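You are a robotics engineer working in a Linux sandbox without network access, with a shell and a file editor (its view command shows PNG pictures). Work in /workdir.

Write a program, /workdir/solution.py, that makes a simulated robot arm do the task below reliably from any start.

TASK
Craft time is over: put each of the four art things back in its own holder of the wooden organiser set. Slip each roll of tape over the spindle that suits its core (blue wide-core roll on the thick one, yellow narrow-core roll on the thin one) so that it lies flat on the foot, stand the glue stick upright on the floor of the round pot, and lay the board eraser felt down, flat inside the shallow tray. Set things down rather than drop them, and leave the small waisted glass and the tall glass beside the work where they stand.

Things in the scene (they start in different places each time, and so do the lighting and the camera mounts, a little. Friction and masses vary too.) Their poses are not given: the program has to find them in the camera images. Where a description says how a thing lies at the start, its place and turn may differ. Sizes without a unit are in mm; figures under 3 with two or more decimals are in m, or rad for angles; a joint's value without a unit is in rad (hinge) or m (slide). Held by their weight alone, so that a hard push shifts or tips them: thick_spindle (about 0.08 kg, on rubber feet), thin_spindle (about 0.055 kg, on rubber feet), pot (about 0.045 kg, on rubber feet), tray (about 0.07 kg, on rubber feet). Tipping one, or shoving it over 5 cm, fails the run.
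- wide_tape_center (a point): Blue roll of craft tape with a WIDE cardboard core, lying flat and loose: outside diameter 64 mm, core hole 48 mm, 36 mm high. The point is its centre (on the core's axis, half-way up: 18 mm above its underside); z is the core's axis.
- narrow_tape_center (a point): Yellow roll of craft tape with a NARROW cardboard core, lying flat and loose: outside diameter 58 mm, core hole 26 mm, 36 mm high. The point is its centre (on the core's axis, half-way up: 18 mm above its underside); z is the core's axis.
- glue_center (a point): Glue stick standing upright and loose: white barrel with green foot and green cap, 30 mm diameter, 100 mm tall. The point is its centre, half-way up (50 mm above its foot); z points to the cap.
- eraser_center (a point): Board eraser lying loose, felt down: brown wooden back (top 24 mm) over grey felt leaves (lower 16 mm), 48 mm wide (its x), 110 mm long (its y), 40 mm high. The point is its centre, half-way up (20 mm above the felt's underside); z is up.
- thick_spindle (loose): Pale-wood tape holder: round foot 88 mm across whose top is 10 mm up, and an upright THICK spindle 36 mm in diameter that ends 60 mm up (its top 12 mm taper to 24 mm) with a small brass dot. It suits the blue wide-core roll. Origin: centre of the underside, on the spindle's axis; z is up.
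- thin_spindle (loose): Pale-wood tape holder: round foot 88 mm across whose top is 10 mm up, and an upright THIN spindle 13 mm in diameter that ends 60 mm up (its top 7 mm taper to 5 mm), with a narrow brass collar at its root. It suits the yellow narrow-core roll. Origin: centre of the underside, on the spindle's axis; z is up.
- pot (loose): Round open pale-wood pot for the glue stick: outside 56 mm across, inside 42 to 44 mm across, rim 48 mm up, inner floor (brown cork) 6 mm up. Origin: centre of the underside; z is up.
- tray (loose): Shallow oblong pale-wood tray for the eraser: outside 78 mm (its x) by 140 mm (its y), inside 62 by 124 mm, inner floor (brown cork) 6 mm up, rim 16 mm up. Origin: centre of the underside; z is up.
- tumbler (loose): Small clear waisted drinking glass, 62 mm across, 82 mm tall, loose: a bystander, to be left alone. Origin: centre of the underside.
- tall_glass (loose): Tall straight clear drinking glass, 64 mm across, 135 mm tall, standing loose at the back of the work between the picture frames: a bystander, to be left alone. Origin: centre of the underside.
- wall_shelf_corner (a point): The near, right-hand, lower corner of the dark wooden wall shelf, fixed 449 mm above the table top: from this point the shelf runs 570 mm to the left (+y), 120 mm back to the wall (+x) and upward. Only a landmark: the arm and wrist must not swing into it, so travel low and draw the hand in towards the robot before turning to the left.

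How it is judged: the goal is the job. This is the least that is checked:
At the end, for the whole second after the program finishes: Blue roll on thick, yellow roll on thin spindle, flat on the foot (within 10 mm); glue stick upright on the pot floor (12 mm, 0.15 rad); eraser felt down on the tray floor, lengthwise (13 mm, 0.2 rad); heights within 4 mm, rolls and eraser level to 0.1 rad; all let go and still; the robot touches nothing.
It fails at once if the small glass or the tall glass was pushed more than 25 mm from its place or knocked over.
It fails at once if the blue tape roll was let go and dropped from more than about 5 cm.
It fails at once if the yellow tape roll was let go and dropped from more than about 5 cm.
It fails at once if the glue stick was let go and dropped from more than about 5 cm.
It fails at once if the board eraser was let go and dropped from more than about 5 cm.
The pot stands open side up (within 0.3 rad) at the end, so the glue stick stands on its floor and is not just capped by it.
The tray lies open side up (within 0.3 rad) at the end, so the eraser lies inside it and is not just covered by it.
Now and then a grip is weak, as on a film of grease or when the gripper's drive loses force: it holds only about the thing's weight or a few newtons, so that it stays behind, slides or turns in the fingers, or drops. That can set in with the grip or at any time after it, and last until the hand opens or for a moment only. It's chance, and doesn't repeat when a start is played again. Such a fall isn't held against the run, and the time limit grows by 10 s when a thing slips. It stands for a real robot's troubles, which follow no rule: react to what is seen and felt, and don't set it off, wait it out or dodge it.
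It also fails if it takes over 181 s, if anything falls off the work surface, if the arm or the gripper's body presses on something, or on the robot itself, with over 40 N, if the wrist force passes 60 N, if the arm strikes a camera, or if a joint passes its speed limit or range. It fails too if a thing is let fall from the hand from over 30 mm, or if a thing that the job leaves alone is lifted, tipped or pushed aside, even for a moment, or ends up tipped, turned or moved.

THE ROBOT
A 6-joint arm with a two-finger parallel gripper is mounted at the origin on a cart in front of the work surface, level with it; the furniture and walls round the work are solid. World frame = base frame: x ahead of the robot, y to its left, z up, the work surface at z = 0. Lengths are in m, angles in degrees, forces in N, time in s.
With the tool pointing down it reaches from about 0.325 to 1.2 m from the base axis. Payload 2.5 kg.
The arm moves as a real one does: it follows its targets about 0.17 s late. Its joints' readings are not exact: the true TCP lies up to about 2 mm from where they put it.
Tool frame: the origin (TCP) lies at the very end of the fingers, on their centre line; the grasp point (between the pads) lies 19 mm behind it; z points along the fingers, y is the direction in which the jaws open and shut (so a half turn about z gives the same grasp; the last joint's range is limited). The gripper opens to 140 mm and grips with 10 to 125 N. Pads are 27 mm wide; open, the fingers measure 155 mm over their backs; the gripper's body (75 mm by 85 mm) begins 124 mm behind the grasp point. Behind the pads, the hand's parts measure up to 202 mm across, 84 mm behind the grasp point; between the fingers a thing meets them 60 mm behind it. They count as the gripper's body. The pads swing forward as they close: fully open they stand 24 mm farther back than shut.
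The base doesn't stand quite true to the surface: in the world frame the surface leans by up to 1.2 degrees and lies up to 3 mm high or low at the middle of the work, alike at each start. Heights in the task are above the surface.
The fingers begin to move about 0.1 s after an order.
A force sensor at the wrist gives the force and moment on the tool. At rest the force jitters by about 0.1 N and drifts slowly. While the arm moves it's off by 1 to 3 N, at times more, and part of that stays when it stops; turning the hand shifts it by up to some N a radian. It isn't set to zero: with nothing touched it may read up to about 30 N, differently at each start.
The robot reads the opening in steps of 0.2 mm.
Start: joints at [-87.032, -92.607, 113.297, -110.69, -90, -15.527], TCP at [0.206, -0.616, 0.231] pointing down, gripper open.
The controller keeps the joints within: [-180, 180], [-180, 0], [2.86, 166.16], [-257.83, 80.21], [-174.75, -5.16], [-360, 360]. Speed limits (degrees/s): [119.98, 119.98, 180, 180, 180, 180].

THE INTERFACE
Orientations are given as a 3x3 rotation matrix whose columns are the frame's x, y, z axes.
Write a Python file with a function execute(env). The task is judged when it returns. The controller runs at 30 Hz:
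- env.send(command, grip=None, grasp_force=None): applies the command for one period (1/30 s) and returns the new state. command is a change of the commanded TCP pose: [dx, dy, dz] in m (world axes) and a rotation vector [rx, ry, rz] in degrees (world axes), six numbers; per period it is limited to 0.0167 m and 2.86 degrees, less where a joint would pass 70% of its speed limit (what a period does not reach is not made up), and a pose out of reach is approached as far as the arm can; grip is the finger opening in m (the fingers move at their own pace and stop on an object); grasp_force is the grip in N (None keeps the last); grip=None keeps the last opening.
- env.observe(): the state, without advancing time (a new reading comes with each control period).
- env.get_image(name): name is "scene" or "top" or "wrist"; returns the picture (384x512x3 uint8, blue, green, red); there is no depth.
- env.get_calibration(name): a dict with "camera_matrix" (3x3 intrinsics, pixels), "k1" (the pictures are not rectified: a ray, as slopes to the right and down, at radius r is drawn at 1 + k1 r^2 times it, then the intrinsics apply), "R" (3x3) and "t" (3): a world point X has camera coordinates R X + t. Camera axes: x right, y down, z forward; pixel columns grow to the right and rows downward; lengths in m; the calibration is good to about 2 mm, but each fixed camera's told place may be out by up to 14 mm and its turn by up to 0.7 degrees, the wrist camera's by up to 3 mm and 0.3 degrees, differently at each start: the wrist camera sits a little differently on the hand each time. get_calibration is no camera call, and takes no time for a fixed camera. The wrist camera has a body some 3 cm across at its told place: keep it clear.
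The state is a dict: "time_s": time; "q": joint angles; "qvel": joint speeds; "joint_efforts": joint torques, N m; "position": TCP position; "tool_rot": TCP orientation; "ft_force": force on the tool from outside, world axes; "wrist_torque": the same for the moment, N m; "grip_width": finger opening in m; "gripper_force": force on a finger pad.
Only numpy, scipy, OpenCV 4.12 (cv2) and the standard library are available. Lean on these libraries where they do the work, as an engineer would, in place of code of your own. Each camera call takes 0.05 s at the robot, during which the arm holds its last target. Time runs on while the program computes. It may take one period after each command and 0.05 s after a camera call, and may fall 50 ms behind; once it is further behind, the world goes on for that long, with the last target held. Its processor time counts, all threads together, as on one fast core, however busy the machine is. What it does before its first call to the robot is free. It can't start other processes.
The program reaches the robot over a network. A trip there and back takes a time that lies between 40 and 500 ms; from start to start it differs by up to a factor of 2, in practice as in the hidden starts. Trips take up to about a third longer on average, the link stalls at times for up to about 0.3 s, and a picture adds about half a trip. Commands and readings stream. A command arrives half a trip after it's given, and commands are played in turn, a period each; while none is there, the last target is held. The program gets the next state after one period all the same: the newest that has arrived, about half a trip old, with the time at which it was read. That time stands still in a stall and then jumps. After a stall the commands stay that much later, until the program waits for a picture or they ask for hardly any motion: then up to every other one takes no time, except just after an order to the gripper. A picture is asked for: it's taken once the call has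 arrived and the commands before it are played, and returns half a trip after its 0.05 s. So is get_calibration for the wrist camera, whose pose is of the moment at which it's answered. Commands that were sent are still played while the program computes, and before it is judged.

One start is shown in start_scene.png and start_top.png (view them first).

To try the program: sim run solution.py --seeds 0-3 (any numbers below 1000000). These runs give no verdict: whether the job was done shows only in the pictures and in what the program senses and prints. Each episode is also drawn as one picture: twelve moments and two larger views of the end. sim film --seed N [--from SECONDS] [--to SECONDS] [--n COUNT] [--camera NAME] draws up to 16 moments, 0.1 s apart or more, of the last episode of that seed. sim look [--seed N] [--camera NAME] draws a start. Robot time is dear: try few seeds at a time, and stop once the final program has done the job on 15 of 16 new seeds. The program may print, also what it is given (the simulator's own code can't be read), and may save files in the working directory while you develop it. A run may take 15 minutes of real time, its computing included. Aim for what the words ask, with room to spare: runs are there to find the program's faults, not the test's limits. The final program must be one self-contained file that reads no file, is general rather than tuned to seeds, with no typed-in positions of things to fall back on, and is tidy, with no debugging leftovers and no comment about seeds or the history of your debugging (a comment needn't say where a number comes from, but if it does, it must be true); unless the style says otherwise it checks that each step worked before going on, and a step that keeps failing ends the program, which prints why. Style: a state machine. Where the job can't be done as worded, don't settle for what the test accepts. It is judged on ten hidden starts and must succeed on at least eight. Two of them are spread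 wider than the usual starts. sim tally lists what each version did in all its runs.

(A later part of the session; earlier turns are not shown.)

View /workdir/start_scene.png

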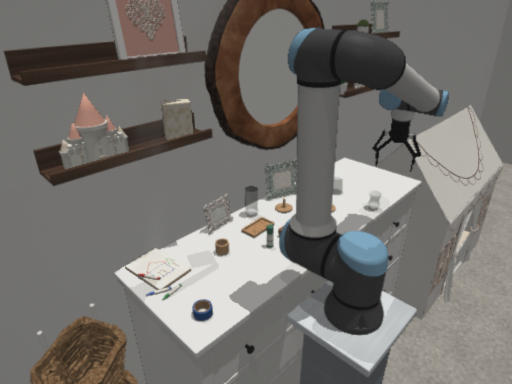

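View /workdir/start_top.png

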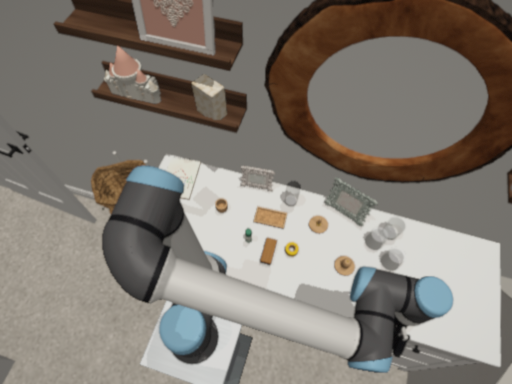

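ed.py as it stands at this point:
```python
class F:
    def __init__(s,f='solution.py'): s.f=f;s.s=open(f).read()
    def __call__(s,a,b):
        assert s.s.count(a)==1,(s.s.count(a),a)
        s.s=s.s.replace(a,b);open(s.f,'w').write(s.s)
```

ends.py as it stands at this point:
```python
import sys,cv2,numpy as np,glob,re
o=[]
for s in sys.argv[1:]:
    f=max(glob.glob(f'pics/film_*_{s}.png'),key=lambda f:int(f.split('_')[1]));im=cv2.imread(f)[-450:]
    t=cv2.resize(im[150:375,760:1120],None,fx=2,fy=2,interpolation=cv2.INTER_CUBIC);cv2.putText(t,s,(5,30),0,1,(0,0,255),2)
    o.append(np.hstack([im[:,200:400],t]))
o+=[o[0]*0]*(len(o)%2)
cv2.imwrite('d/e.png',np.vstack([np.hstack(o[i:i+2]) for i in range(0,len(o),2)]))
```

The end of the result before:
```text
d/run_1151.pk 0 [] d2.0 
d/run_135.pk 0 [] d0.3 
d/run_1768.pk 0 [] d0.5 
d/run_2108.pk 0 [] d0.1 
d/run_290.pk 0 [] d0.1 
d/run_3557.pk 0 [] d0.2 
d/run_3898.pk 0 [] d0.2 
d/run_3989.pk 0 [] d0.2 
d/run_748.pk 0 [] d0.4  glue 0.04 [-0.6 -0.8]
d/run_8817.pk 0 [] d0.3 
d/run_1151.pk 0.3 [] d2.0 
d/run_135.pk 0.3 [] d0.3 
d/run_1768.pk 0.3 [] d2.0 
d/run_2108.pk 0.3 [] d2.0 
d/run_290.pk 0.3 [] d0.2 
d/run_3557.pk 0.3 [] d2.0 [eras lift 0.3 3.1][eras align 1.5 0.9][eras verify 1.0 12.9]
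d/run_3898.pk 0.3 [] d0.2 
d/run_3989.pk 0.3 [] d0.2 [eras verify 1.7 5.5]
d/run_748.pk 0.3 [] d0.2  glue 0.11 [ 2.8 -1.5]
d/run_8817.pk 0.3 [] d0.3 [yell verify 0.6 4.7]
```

```bash
cd /workdir; python3 - <<'E'
from ed import F
R=F()
R("""        if slip and slip[0] < .025""","""        if not slip and not self.job.thing.round and not self.weak():
            return self.lower     # wood is hard to tell from wood, and the flat tray is safe to feel for
        if slip and slip[0] < .025""")
E
md5sum solution.py; sim run solution.py --seeds 106,108-114; python3 ends.py 106 108 109 110 111 112 113 114
```

View /workdir/d/e.png

```text
daddeb54d7c74daa3811f46c6442e705  solution.py
seed 106: ran (96.93 s, 2.07 s of it while the program computed)
  peaks (forces smoothed over 0.04 s; joint_speed as a share of its limit): {'wrist_N': 21.43, 'joint_speed': 0.45}
  printed:
      18.1 s  everything found
      24.9 s  eraser: the grip does not hold
      34.6 s  eraser: found
      48.7 s  eraser: in its holder
      63.0 s  glue stick: in its holder
      77.8 s  blue roll: in its holder
      95.5 s  yellow roll: in its holder
      95.5 s  all four things are in their holders
seed 108: ran (91.76 s, 1.96 s of it while the program computed)
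  peaks (forces smoothed over 0.04 s; joint_speed as a share of its limit): {'wrist_N': 23.02, 'joint_speed': 0.45}
  printed:
      19.2 s  everything found
      37.9 s  yellow roll: in its holder
      53.9 s  glue stick: in its holder
      71.4 s  blue roll: in its holder
      90.2 s  eraser: in its holder
      90.2 s  all four things are in their holders
seed 109: ran (81.25 s, 1.6 s of it while the program computed)
  peaks (forces smoothed over 0.04 s; joint_speed as a share of its limit): {'wrist_N': 16.2, 'joint_speed': 0.45}
  printed:
      17.8 s  everything found
      34.9 s  yellow roll: in its holder
      51.3 s  glue stick: in its holder
      66.1 s  blue roll: in its holder
      79.9 s  eraser: in its holder
      79.9 s  all four things are in their holders
seed 110: ran (101.53 s, 2.07 s of it while the program computed)
  peaks (forces smoothed over 0.04 s; joint_speed as a share of its limit): {'wrist_N': 16.93, 'joint_speed': 0.5}
  printed:
      17.8 s  everything found
      34.5 s  yellow roll: in its holder
      50.5 s  blue roll: in its holder
      56.4 s  eraser: the grip does not hold
      67.4 s  eraser: found
      82.9 s  eraser: in its holder
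     100.1 s  glue stick: in its holder
     100.1 s  all four things are in their holders
seed 111: ran (105.51 s, 2.26 s of it while the program computed)
  peaks (forces smoothed over 0.04 s; joint_speed as a share of its limit): {'wrist_N': 14.87, 'joint_speed': 0.5}
  printed:
      18.0 s  everything found
      35.1 s  glue stick: in its holder
      49.9 s  eraser: in its holder
      65.2 s  blue roll: in its holder
      71.6 s  yellow roll: the grip does not hold
      85.0 s  yellow roll: found
     104.0 s  yellow roll: in its holder
     104.0 s  all four things are in their holders
seed 112: ran (101.37 s, 1.54 s of it while the program computed)
  peaks (forces smoothed over 0.04 s; joint_speed as a share of its limit): {'wrist_N': 17.99, 'joint_speed': 0.45}
  printed:
      18.1 s  everything found
      34.4 s  glue stick: in its holder
      40.0 s  yellow roll: the grip does not hold
      51.7 s  yellow roll: found
      68.6 s  yellow roll: in its holder
      84.4 s  blue roll: in its holder
     100.0 s  eraser: in its holder
     100.0 s  all four things are in their holders
seed 113: ran (93.34 s, 2.02 s of it while the program computed)
  peaks (forces smoothed over 0.04 s; joint_speed as a share of its limit): {'wrist_N': 18.22, 'joint_speed': 0.5}
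  printed:
      19.6 s  everything found
      38.7 s  blue roll: in its holder
      55.8 s  glue stick: in its holder
      70.9 s  eraser: in its holder
      91.9 s  yellow roll: in its holder
      91.9 s  all four things are in their holders
seed 114: ran (102.41 s, 2.63 s of it while the program computed)
  peaks (forces smoothed over 0.04 s; joint_speed as a share of its limit): {'wrist_N': 17.04, 'joint_speed': 0.45}
  printed:
      17.0 s  everything found
      25.2 s  yellow roll: the grip does not hold
      37.5 s  yellow roll: found
      54.4 s  yellow roll: in its holder
      70.7 s  blue roll: in its holder
      86.8 s  eraser: in its holder
     101.0 s  glue stick: in its holder
     101.0 s  all four things are in their holders
seed 106 drawn, picture: /workdir/pics/film_39_106.png
seed 108 drawn, picture: /workdir/pics/film_39_108.png
seed 109 drawn, picture: /workdir/pics/film_39_109.png
seed 110 drawn, picture: /workdir/pics/film_39_110.png
seed 111 drawn, picture: /workdir/pics/film_39_111.png
seed 112 drawn, picture: /workdir/pics/film_39_112.png
seed 113 drawn, picture: /workdir/pics/film_39_113.png
seed 114 drawn, picture: /workdir/pics/film_39_114.png
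8 run
```

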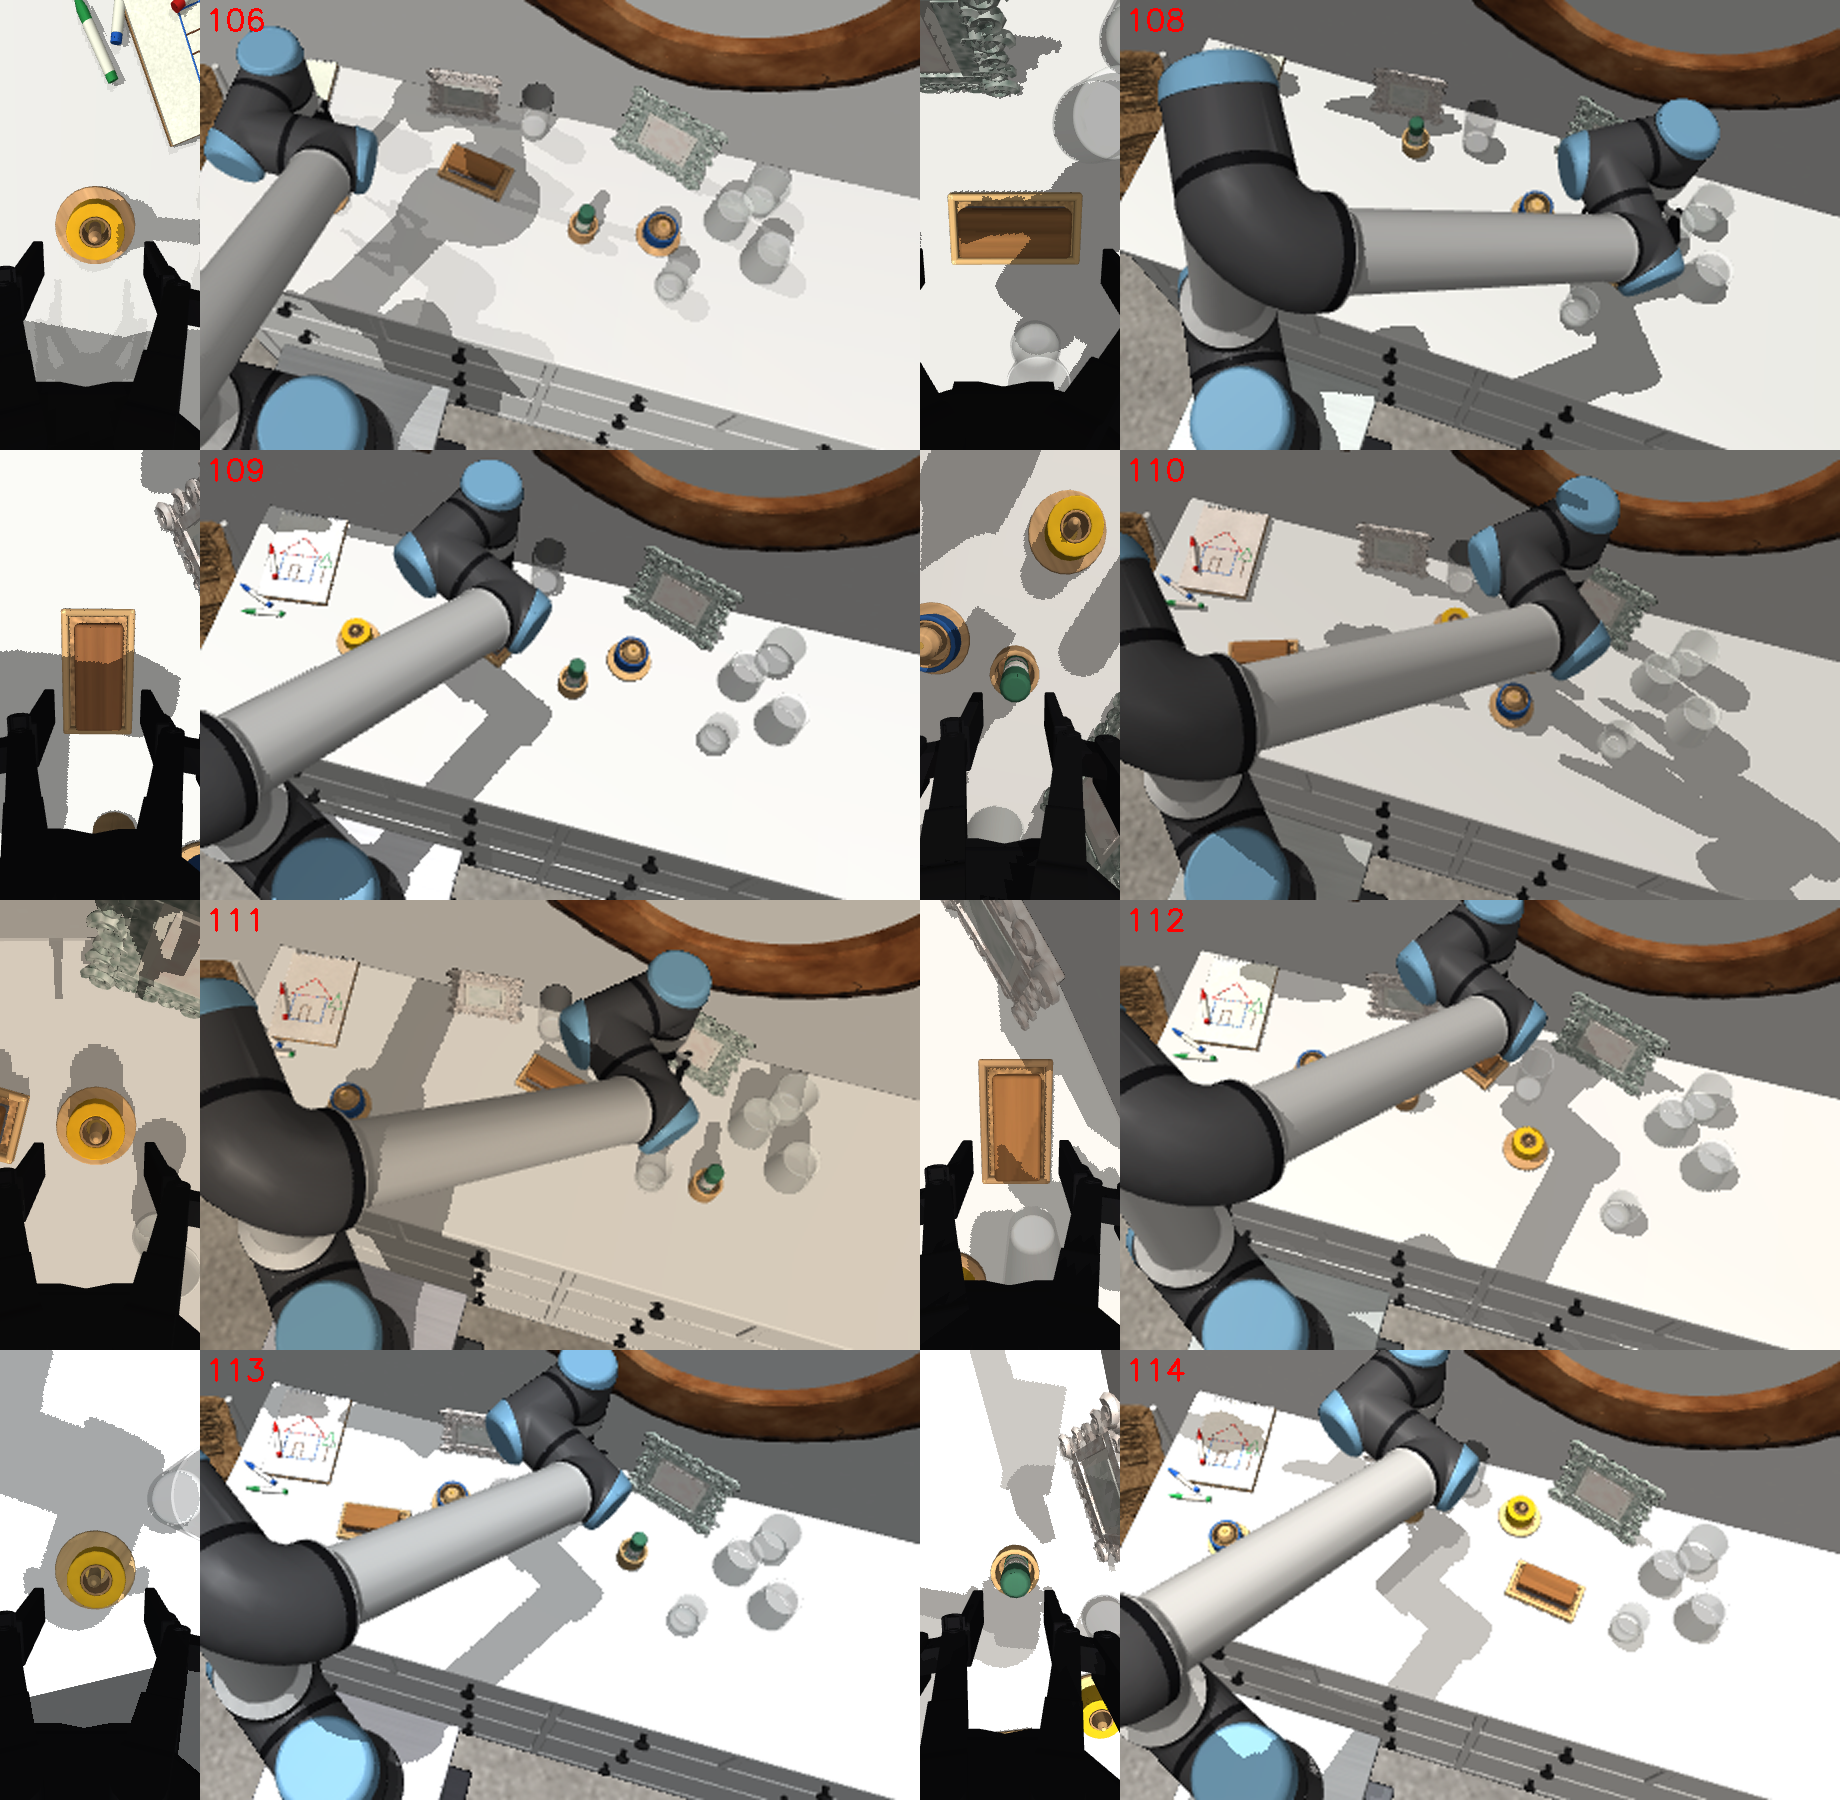

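```bash
cd /workdir; md5sum solution.py; sim run solution.py --seeds 115-123 | grep -v drawn; python3 ends.py 115 116 117 118 119 120 121 122 123
```

View /workdir/d/e.png

```text
daddeb54d7c74daa3811f46c6442e705  solution.py
seed 115: ran (91.87 s, 1.82 s of it while the program computed)
  peaks (forces smoothed over 0.04 s; joint_speed as a share of its limit): {'wrist_N': 18.13, 'joint_speed': 0.49}
  printed:
      19.3 s  everything found
      37.1 s  eraser: in its holder
      54.7 s  yellow roll: in its holder
      71.0 s  blue roll: in its holder
      90.5 s  glue stick: in its holder
      90.5 s  all four things are in their holders
seed 116: ran (84.89 s, 1.36 s of it while the program computed)
  peaks (forces smoothed over 0.04 s; joint_speed as a share of its limit): {'wrist_N': 15.51, 'joint_speed': 0.45}
  printed:
      18.3 s  everything found
      33.9 s  glue stick: in its holder
      50.2 s  yellow roll: in its holder
      67.5 s  blue roll: in its holder
      83.5 s  eraser: in its holder
      83.5 s  all four things are in their holders
seed 117: ran (80.01 s, 1.5 s of it while the program computed)
  peaks (forces smoothed over 0.04 s; joint_speed as a share of its limit): {'wrist_N': 15.38, 'joint_speed': 0.44}
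  printed:
      17.4 s  everything found
      34.0 s  glue stick: in its holder
      49.4 s  yellow roll: in its holder
      62.9 s  eraser: in its holder
      78.6 s  blue roll: in its holder
      78.6 s  all four things are in their holders
seed 118: ran (82.51 s, 1.61 s of it while the program computed)
  peaks (forces smoothed over 0.04 s; joint_speed as a share of its limit): {'wrist_N': 12.98, 'joint_speed': 0.45}
  printed:
      17.2 s  everything found
      33.6 s  blue roll: in its holder
      50.0 s  glue stick: in its holder
      66.3 s  yellow roll: in its holder
      81.1 s  eraser: in its holder
      81.1 s  all four things are in their holders
seed 119: ran (96.47 s, 1.88 s of it while the program computed)
  peaks (forces smoothed over 0.04 s; joint_speed as a share of its limit): {'wrist_N': 40.23, 'joint_speed': 0.45}
  printed:
      17.6 s  everything found
      24.9 s  glue stick: the grip is weakening
      34.1 s  glue stick: found
      47.4 s  glue stick: in its holder
      63.1 s  yellow roll: in its holder
      79.2 s  blue roll: in its holder
      95.1 s  eraser: in its holder
      95.1 s  all four things are in their holders
seed 120: ran (140.42 s, 7.61 s of it while the program computed)
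  peaks (forces smoothed over 0.04 s; joint_speed as a share of its limit): {'wrist_N': 28.31, 'joint_speed': 0.51}
  printed:
      16.8 s  everything found
      25.6 s  yellow roll: has shifted in the fingers
      36.2 s  yellow roll: found
      45.1 s  yellow roll: has shifted in the fingers
      55.7 s  yellow roll: found
      66.0 s  yellow roll: stopped 56 mm above its seat
      68.8 s  yellow roll: stopped 51 mm above its seat
      83.3 s  yellow roll: found
      93.9 s  yellow roll: stopped 55 mm above its seat
      96.6 s  yellow roll: stopped 49 mm above its seat
     110.6 s  yellow roll: found
     121.2 s  yellow roll: stopped 54 mm above its seat
     123.9 s  yellow roll: stopped 49 mm above its seat
     138.1 s  yellow roll: found
    Stopped: the yellow roll is not in its holder after 5 attempts
seed 121: ran (120.17 s, 1.72 s of it while the program computed)
  peaks (forces smoothed over 0.04 s; joint_speed as a share of its limit): {'wrist_N': 12.93, 'joint_speed': 0.51}
  printed:
      18.1 s  everything found
      24.3 s  glue stick: the grip does not hold
      35.7 s  glue stick: found
      50.4 s  glue stick: in its holder
      56.5 s  eraser: the grip does not hold
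      68.3 s  eraser: found
      85.6 s  eraser: in its holder
     102.0 s  yellow roll: in its holder
     118.8 s  blue roll: in its holder
     118.8 s  all four things are in their holders
seed 122: ran (91.3 s, 1.66 s of it while the program computed)
  peaks (forces smoothed over 0.04 s; joint_speed as a share of its limit): {'wrist_N': 15.73, 'joint_speed': 0.51}
  printed:
      19.1 s  everything found
      38.2 s  yellow roll: in its holder
      56.1 s  eraser: in its holder
      72.0 s  glue stick: in its holder
      89.9 s  blue roll: in its holder
      89.9 s  all four things are in their holders
seed 123: ran (79.93 s, 1.35 s of it while the program computed)
  peaks (forces smoothed over 0.04 s; joint_speed as a share of its limit): {'wrist_N': 9.81, 'joint_speed': 0.52}
  printed:
      16.8 s  everything found
      31.4 s  glue stick: in its holder
      47.3 s  yellow roll: in its holder
      63.5 s  blue roll: in its holder
      78.6 s  eraser: in its holder
      78.6 s  all four things are in their holders
9 run
```

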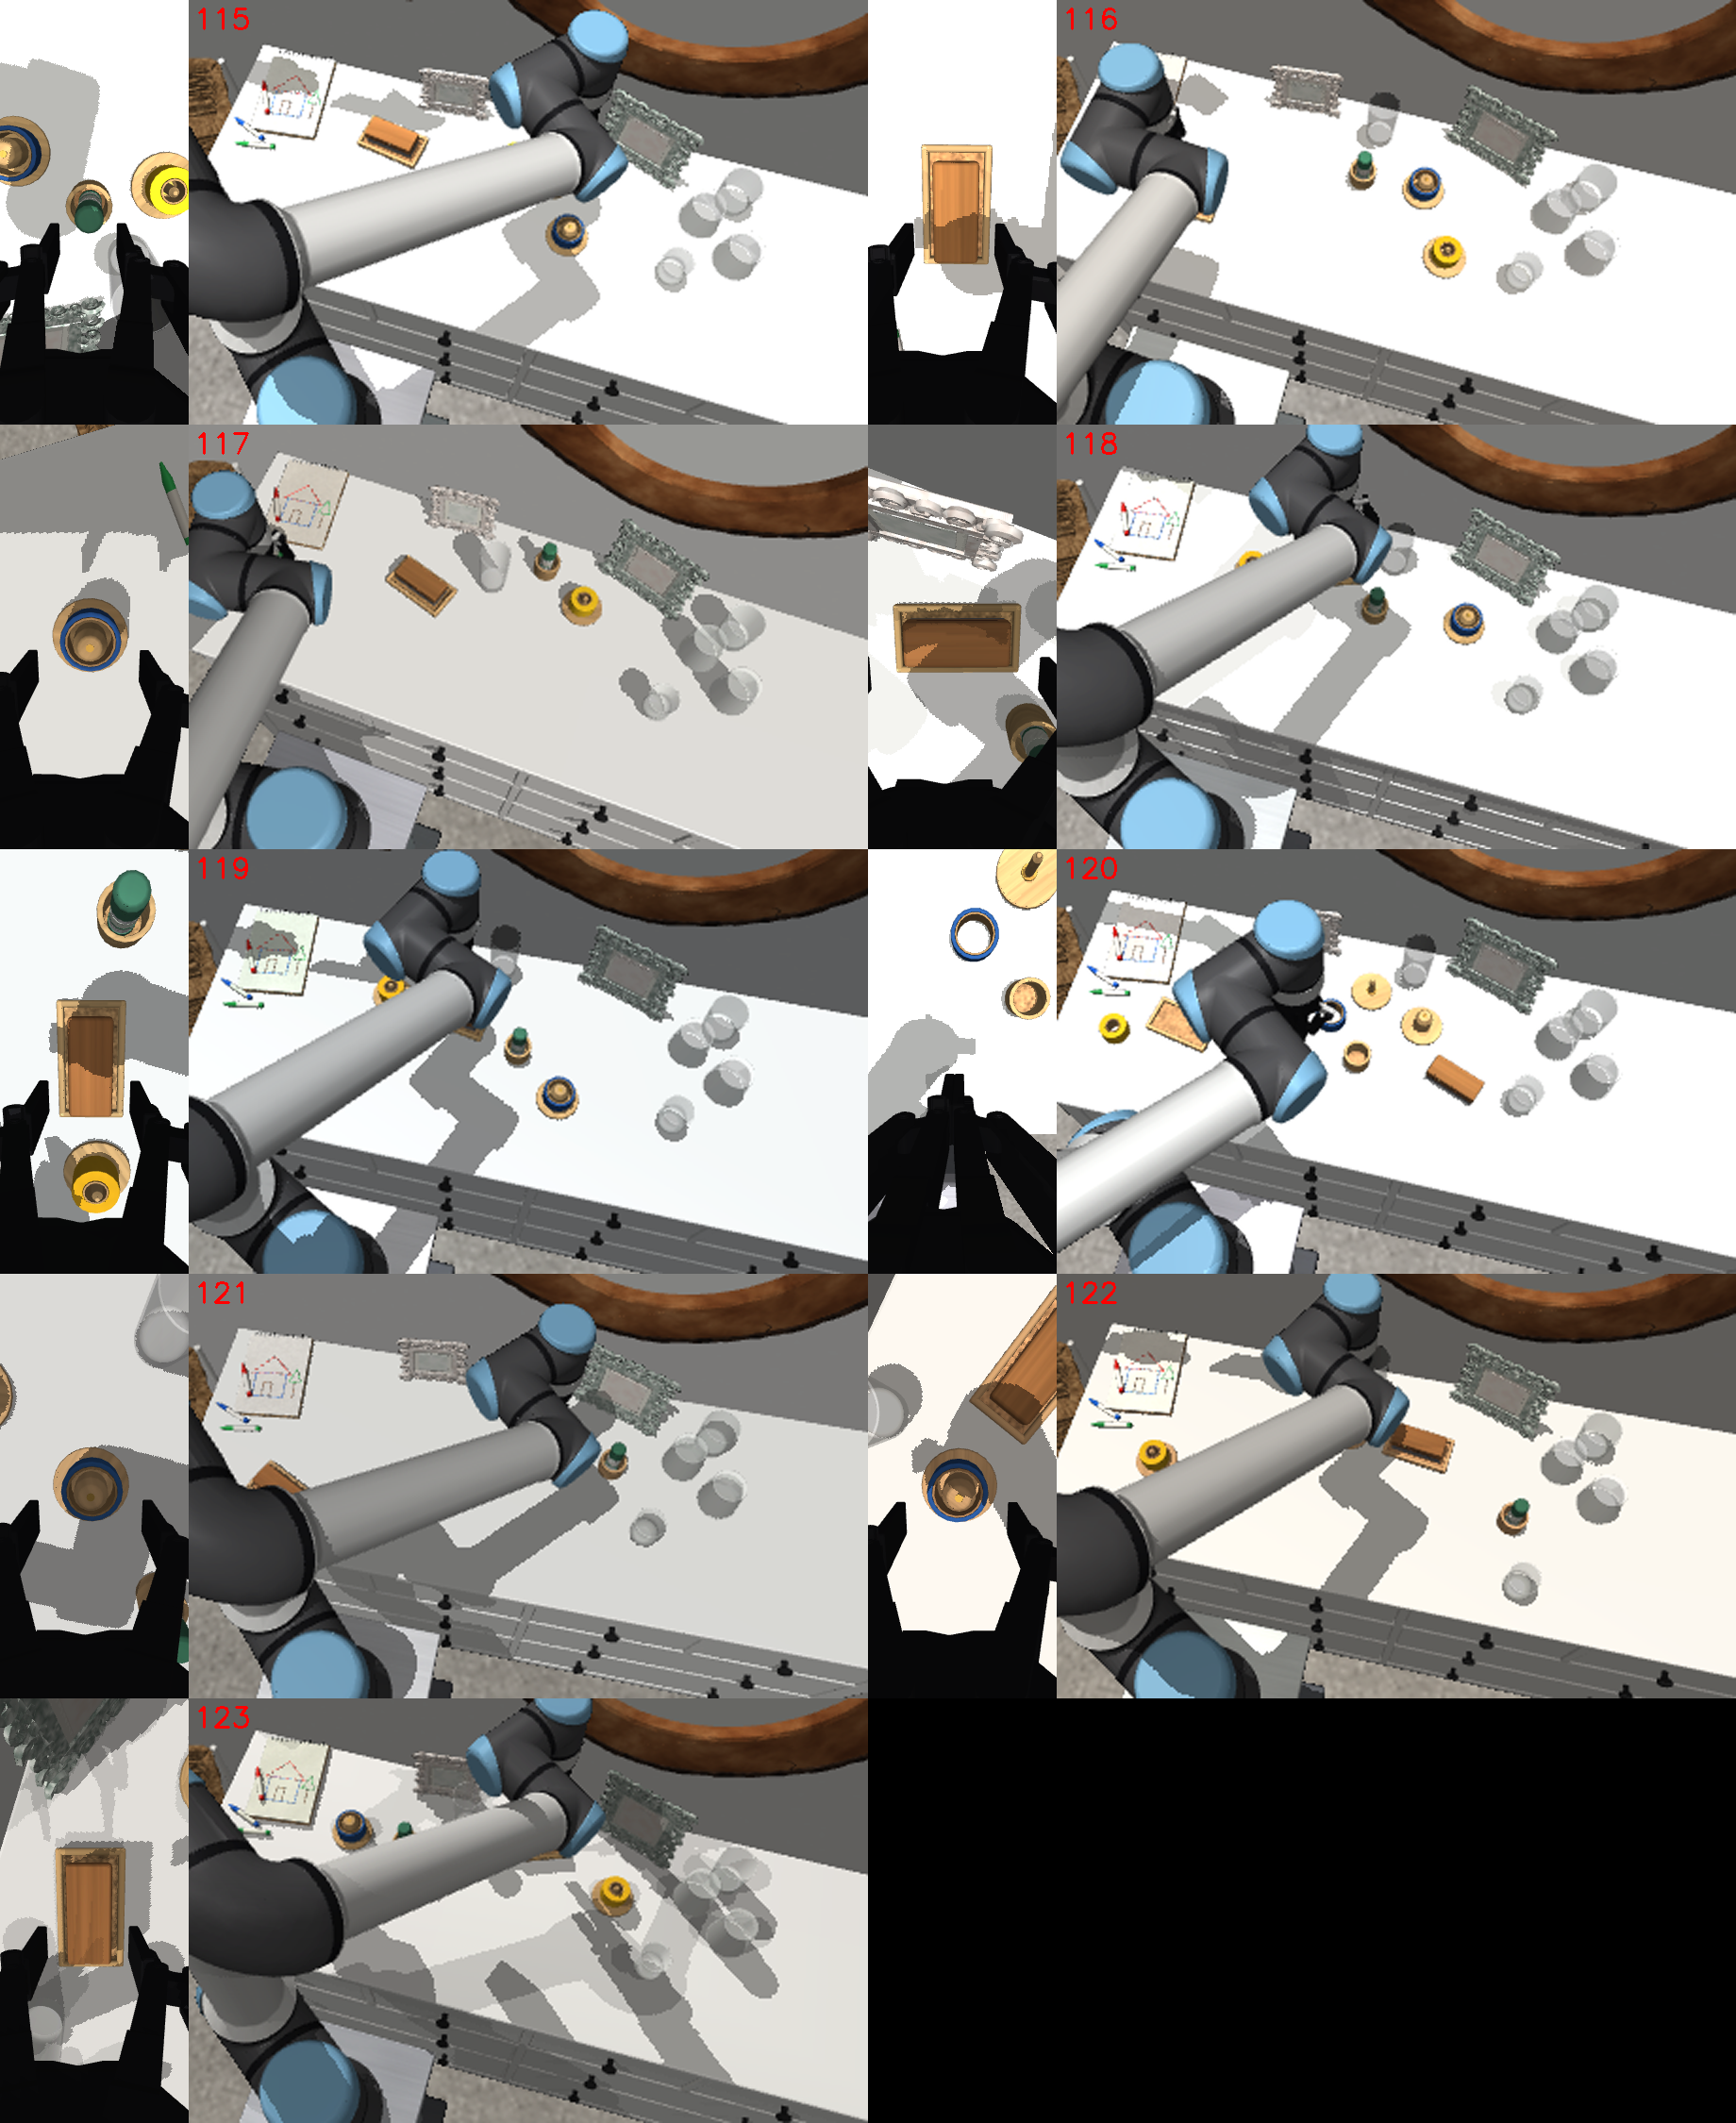

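```bash
cd /workdir; md5sum solution.py; a=$(sim film --seed 120 --from 60 --to 70 --n 6 --camera wrist | grep -o '/workdir.*png'); cp $a d/f120.png; b=$(sim film --seed 119 --from 23.5 --to 29 --n 12 --camera wrist | grep -o '/workdir.*png'); cp $b d/f119.png; sim tally; grep -n -i -E "seed|debug|dbg|open\(|pickle" solution.py; wc -l solution.py
```

View /workdir/d/f120.png

View /workdir/d/f119.png

```text
daddeb54d7c74daa3811f46c6442e705  solution.py
version 1, probe.py: 1 runs, on seeds 0; peak wrist force 0 N, highest fall 0 mm, largest shift of a thing to be left alone 0 mm
version 2, probe.py: 3 runs, on seeds 0,9,11; peak wrist force 2 N, highest fall 0 mm, largest shift of a thing to be left alone 0 mm
version 3, probe.py: 3 runs, on seeds 0,11,14; peak wrist force 2 N, highest fall 0 mm, largest shift of a thing to be left alone 0 mm
version 4, dev.py: 2 runs, on seeds 0-1; peak wrist force 45 N, highest fall 0 mm, largest shift of a thing to be left alone 0 mm
version 5, dev.py: 4 runs, on seeds 0-3; peak wrist force 37 N, highest fall 1 mm, largest shift of a thing to be left alone 0 mm
version 6, dev.py: 4 runs, on seeds 2-5; peak wrist force 19 N, highest fall 0 mm, largest shift of a thing to be left alone 0 mm
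version 7, dev.py: 2 runs, on seeds 3-4; peak wrist force 20 N, highest fall 0 mm, largest shift of a thing to be left alone 0 mm
version 8, dev.py: 3 runs, on seeds 6-8; peak wrist force 20 N, highest fall 15 mm, largest shift of a thing to be left alone 0 mm
version 9, solution.py: 8 runs, on seeds 100-107; peak wrist force 35 N, highest fall 0 mm, largest shift of a thing to be left alone 0 mm
version 10, dev.py: 1 runs, on seeds 106; peak wrist force 5 N, highest fall 0 mm, largest shift of a thing to be left alone 0 mm
version 11, solution.py as it stands: 17 runs, on seeds 106,108-123; peak wrist force 40 N, highest fall 0 mm, largest shift of a thing to be left alone 0 mm
1245 solution.py
```

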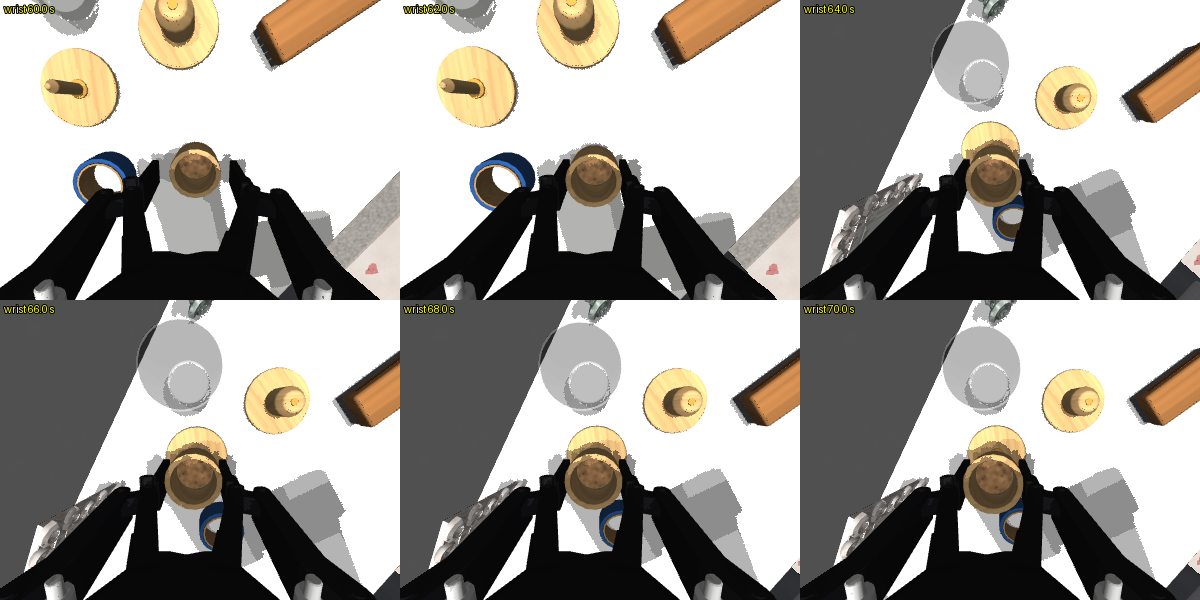

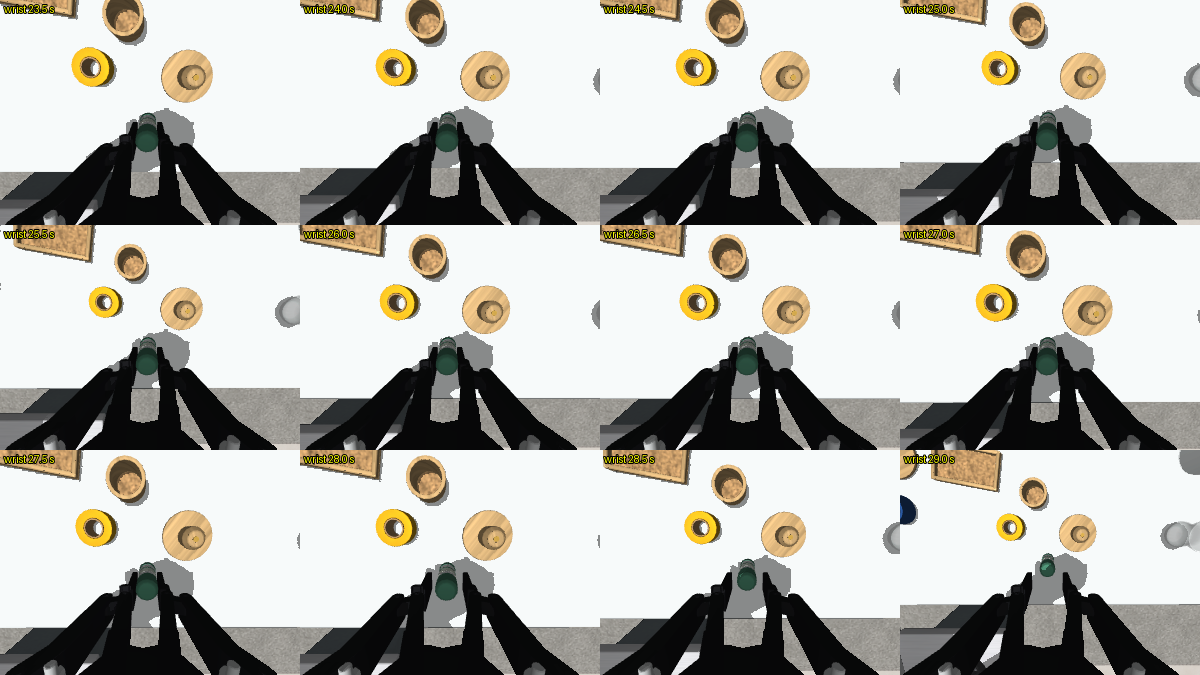

